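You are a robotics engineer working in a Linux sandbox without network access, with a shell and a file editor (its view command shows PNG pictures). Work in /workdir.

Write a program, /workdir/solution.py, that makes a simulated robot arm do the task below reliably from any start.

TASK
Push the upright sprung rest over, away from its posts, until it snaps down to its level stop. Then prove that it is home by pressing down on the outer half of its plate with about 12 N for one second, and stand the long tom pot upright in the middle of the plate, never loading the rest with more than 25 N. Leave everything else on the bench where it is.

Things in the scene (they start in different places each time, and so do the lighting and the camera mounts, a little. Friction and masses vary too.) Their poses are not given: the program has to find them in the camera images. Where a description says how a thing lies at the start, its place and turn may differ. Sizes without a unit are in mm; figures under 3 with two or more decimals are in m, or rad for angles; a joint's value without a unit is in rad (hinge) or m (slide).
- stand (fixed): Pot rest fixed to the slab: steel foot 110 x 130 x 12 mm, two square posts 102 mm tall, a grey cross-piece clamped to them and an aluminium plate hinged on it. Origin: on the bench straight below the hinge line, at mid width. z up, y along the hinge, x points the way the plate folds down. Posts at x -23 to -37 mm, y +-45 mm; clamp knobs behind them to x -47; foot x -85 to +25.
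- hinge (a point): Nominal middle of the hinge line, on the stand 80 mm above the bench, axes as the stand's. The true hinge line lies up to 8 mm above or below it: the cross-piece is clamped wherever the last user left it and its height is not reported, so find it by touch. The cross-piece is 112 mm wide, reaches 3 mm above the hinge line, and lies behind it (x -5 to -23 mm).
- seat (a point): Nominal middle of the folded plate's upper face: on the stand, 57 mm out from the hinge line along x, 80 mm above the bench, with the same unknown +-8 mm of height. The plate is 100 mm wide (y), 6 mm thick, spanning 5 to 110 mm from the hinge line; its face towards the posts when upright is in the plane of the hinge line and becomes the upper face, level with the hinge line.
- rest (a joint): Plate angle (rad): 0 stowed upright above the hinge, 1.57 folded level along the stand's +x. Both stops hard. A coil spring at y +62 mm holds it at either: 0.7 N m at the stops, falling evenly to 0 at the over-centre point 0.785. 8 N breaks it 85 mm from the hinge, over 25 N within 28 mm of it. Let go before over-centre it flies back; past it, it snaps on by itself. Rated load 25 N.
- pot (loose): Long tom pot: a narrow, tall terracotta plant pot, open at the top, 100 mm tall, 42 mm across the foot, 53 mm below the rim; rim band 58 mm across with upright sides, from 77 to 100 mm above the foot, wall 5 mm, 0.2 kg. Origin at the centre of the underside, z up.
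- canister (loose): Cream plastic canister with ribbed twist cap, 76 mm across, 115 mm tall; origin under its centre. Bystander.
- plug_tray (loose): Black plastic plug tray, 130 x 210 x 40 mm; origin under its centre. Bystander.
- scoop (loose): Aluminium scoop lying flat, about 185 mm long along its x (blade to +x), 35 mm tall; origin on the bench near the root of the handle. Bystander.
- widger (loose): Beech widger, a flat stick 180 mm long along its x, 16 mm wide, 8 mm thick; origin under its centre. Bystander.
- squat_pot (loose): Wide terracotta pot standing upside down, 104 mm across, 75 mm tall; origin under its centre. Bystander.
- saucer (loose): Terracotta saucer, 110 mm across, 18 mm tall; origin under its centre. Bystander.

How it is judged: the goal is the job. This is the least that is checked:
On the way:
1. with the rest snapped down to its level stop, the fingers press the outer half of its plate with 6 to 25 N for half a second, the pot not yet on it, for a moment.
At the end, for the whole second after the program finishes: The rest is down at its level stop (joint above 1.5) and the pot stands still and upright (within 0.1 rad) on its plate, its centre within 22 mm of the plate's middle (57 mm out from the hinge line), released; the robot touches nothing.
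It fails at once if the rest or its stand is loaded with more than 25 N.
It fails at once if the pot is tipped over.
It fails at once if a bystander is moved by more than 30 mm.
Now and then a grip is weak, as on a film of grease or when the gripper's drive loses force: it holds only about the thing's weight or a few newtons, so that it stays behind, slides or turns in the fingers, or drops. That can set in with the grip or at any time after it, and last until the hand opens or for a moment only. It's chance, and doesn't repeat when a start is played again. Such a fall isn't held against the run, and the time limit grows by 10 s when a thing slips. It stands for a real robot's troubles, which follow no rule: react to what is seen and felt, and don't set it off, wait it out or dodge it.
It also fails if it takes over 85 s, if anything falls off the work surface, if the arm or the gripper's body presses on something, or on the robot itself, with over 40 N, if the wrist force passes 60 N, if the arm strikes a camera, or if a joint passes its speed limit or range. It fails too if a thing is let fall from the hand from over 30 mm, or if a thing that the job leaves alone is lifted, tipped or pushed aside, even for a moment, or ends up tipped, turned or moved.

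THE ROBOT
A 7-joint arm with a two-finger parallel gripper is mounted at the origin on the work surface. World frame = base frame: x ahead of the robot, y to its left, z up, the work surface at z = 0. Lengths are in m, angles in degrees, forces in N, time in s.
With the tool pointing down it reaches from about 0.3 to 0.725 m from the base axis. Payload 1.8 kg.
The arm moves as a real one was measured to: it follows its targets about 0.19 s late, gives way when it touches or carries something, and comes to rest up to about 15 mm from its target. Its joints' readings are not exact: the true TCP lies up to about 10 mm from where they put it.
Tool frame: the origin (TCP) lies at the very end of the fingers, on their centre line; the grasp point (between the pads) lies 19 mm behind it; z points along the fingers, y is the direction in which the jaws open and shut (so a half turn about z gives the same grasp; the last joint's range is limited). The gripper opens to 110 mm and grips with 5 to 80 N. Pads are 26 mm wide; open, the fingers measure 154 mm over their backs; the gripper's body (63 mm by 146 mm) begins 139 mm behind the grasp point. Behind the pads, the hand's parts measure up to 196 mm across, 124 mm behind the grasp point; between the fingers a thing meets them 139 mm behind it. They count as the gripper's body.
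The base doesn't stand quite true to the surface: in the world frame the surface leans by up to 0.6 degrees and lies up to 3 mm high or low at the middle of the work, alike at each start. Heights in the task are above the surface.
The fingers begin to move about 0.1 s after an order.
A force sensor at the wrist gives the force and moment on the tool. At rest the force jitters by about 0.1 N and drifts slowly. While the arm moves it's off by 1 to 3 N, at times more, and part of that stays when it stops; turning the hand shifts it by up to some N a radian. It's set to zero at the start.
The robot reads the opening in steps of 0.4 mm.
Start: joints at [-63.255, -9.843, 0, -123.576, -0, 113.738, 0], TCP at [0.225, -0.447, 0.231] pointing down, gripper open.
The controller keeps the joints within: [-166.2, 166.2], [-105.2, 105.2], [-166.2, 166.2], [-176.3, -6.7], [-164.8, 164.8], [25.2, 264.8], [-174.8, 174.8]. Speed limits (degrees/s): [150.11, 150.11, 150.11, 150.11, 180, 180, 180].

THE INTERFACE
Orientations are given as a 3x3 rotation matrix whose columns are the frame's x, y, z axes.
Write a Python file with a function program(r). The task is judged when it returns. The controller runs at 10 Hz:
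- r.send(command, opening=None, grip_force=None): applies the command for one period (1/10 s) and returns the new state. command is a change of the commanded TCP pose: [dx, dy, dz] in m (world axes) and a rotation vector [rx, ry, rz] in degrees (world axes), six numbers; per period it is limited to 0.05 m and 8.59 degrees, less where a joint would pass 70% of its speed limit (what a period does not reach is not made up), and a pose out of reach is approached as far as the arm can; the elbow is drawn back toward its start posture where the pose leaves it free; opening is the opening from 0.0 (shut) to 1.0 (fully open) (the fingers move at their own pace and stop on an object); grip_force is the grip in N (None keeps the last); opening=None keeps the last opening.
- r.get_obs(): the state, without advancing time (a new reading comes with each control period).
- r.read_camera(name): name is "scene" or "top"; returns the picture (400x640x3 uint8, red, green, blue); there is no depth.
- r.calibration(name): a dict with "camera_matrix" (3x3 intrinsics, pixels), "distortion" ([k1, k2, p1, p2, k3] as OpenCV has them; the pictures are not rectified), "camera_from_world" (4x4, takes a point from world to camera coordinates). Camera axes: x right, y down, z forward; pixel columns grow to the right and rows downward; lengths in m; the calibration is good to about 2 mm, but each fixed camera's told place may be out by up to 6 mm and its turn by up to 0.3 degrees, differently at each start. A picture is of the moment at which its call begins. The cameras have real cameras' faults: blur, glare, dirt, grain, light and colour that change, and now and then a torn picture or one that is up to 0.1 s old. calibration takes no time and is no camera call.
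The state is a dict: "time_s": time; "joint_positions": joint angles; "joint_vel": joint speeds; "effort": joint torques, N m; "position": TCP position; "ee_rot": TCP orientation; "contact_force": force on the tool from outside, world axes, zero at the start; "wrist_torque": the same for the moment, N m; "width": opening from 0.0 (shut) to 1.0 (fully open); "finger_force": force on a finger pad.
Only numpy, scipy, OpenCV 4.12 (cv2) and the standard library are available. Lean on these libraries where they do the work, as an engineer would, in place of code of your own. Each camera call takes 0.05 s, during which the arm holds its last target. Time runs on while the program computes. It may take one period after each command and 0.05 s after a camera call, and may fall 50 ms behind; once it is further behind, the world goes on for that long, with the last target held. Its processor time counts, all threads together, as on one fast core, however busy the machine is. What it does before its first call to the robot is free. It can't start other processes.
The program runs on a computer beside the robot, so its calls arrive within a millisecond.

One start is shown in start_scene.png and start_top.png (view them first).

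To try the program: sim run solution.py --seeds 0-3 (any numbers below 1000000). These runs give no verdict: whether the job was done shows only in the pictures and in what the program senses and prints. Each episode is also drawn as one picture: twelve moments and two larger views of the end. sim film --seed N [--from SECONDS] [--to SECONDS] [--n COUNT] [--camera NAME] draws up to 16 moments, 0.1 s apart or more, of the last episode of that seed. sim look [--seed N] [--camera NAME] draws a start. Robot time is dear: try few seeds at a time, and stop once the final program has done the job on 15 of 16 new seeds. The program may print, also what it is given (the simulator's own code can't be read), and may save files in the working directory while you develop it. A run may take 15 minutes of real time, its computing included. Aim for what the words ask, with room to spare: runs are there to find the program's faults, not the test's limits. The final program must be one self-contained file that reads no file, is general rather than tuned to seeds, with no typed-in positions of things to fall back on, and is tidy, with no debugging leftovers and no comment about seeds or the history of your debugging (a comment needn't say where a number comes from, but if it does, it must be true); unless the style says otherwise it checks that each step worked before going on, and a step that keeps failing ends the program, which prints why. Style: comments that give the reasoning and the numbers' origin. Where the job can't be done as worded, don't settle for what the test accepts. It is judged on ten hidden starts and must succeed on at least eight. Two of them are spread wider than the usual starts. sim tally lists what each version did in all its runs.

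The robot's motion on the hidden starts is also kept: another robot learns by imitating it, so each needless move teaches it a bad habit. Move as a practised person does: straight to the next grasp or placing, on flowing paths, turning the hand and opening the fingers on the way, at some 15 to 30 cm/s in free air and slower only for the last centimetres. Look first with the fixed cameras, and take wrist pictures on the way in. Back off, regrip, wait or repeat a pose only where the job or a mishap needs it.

```bash
cd /workdir; ls -la; sim --help; nproc; python3 -c "import cv2,scipy;print(cv2.__version__,scipy.__version__)"
```

View /workdir/start_scene.png

View /workdir/start_top.png

```text
total 676
drwxr-xr-x  3 agent agent   4096 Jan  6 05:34 .
drwxr-xr-x 23 root  root    4096 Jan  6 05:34 ..
drwxr-xr-x  2 agent agent   4096 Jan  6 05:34 pics
-rw-r--r--  1 agent agent 366565 Jan  1  1970 start_scene.png
-rw-r--r--  1 agent agent 307526 Jan  1  1970 start_top.png
usage: sim [-h] {run,look,film,tally} ...

positional arguments:
  {run,look,film,tally}

options:
  -h, --help            show this help message and exit
4
4.12.0 1.16.1
```

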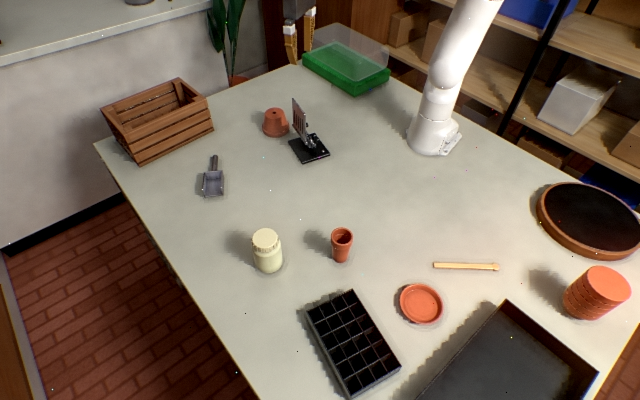

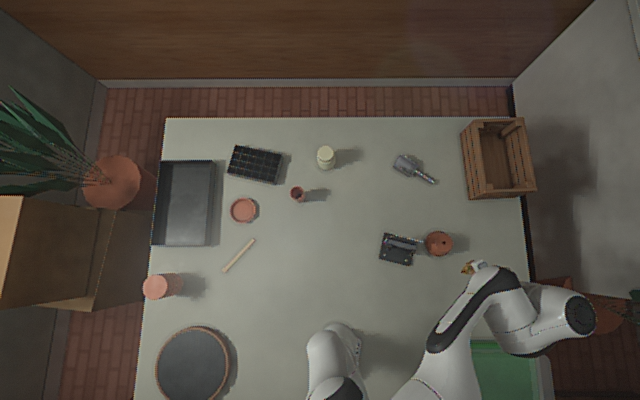

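```bash
cd /workdir; sim run --help; sim look --help; sim film --help; ls pics; time sim look --seed 1; sim look --seed 2 --camera scene; ls pics
```

```bash
cd /workdir; python3 -c "
import cv2
a=cv2.imread('start_scene.png');b=cv2.imread('start_top.png')
A=cv2.resize(a[85:175,255:345],None,fx=8,fy=8,interpolation=cv2.INTER_CUBIC)
B=cv2.resize(b[205:295,360:450],None,fx=8,fy=8,interpolation=cv2.INTER_CUBIC)
cv2.imwrite('z.png',cv2.hconcat([A,B]))"
```

View /workdir/z.png

```text
usage: sim run [-h] [--seeds SEEDS] [--film] program

positional arguments:
  program

options:
  -h, --help     show this help message and exit
  --seeds SEEDS
  --film
usage: sim look [-h] [--seed SEED] [--camera CAMERA]

options:
  -h, --help       show this help message and exit
  --seed SEED
  --camera CAMERA
usage: sim film [-h] [--seed SEED] [--from START] [--to STOP] [--n N]
                [--camera CAMERA]

options:
  -h, --help       show this help message and exit
  --seed SEED
  --from START
  --to STOP
  --n N
  --camera CAMERA
picture: /workdir/pics/look_1.png
picture: /workdir/pics/look_2.png
look_1.png
look_2.png

real	0m2.307s
user	0m0.028s
sys	0m0.008s
```

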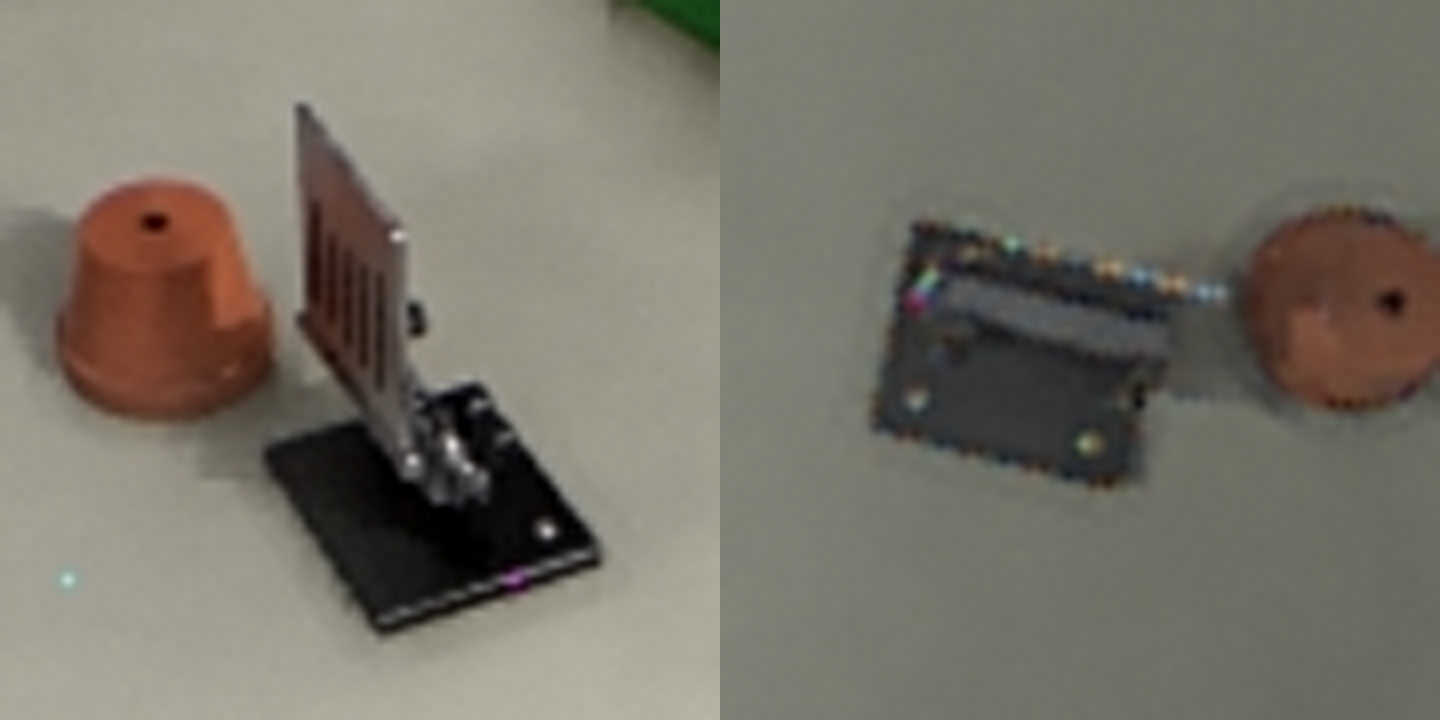

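View /workdir/pics/look_1.png

View /workdir/pics/look_2.png

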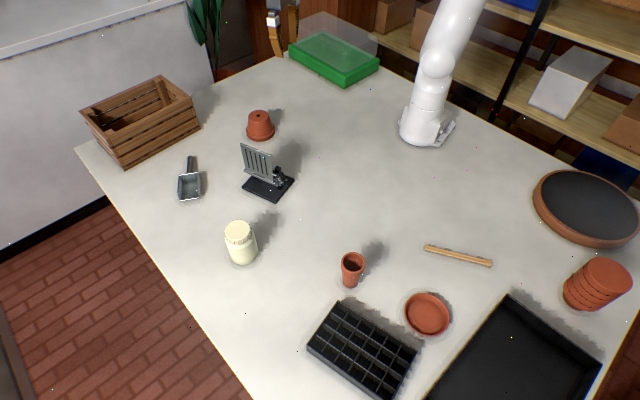

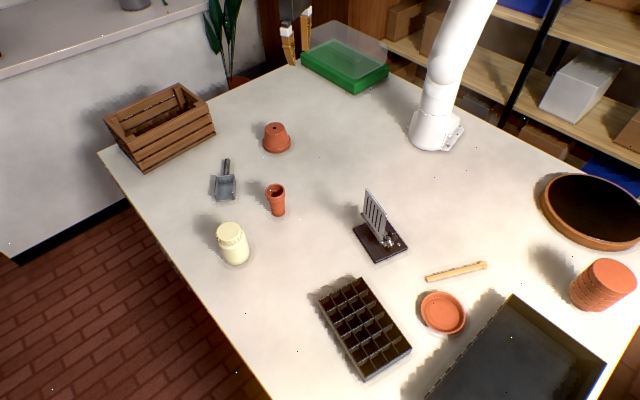

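```bash
cd /workdir; mkdir -p data; cat > cap.py <<'E'
import numpy as np, pickle, time
def program(r):
    d={'obs':r.get_obs()}
    for n in ('scene','top'):
        d[n]=[r.read_camera(n) for _ in range(4)]
        d[n+'_cal']=r.calibration(n)
    k=int(abs(np.array(d['top_cal']['camera_from_world'])[0,3])*1e7)
    pickle.dump(d,open(f'/workdir/data/c_{k}.pkl','wb'))
    print('KEY',k)
E
time sim run cap.py --seeds 0-3; ls data
```

```text
seed 0: ran (1.7 s)
  peaks (forces smoothed over 0.04 s; joint_speed as a share of its limit): {'wrist_N': 0.05, 'joint_speed': 0.0}
  printed:
    KEY 7484
seed 1: ran (1.7 s)
  peaks (forces smoothed over 0.04 s; joint_speed as a share of its limit): {'wrist_N': 0.05, 'joint_speed': 0.0}
  printed:
    KEY 225239
seed 2: ran (1.7 s)
  peaks (forces smoothed over 0.04 s; joint_speed as a share of its limit): {'wrist_N': 0.05, 'joint_speed': 0.0}
  printed:
    KEY 105210
seed 3: ran (1.7 s)
  peaks (forces smoothed over 0.04 s; joint_speed as a share of its limit): {'wrist_N': 0.05, 'joint_speed': 0.0}
  printed:
    KEY 118271
4 run
c_105210.pkl
c_118271.pkl
c_225239.pkl
c_7484.pkl

real	0m6.368s
user	0m0.020s
sys	0m0.012s
```

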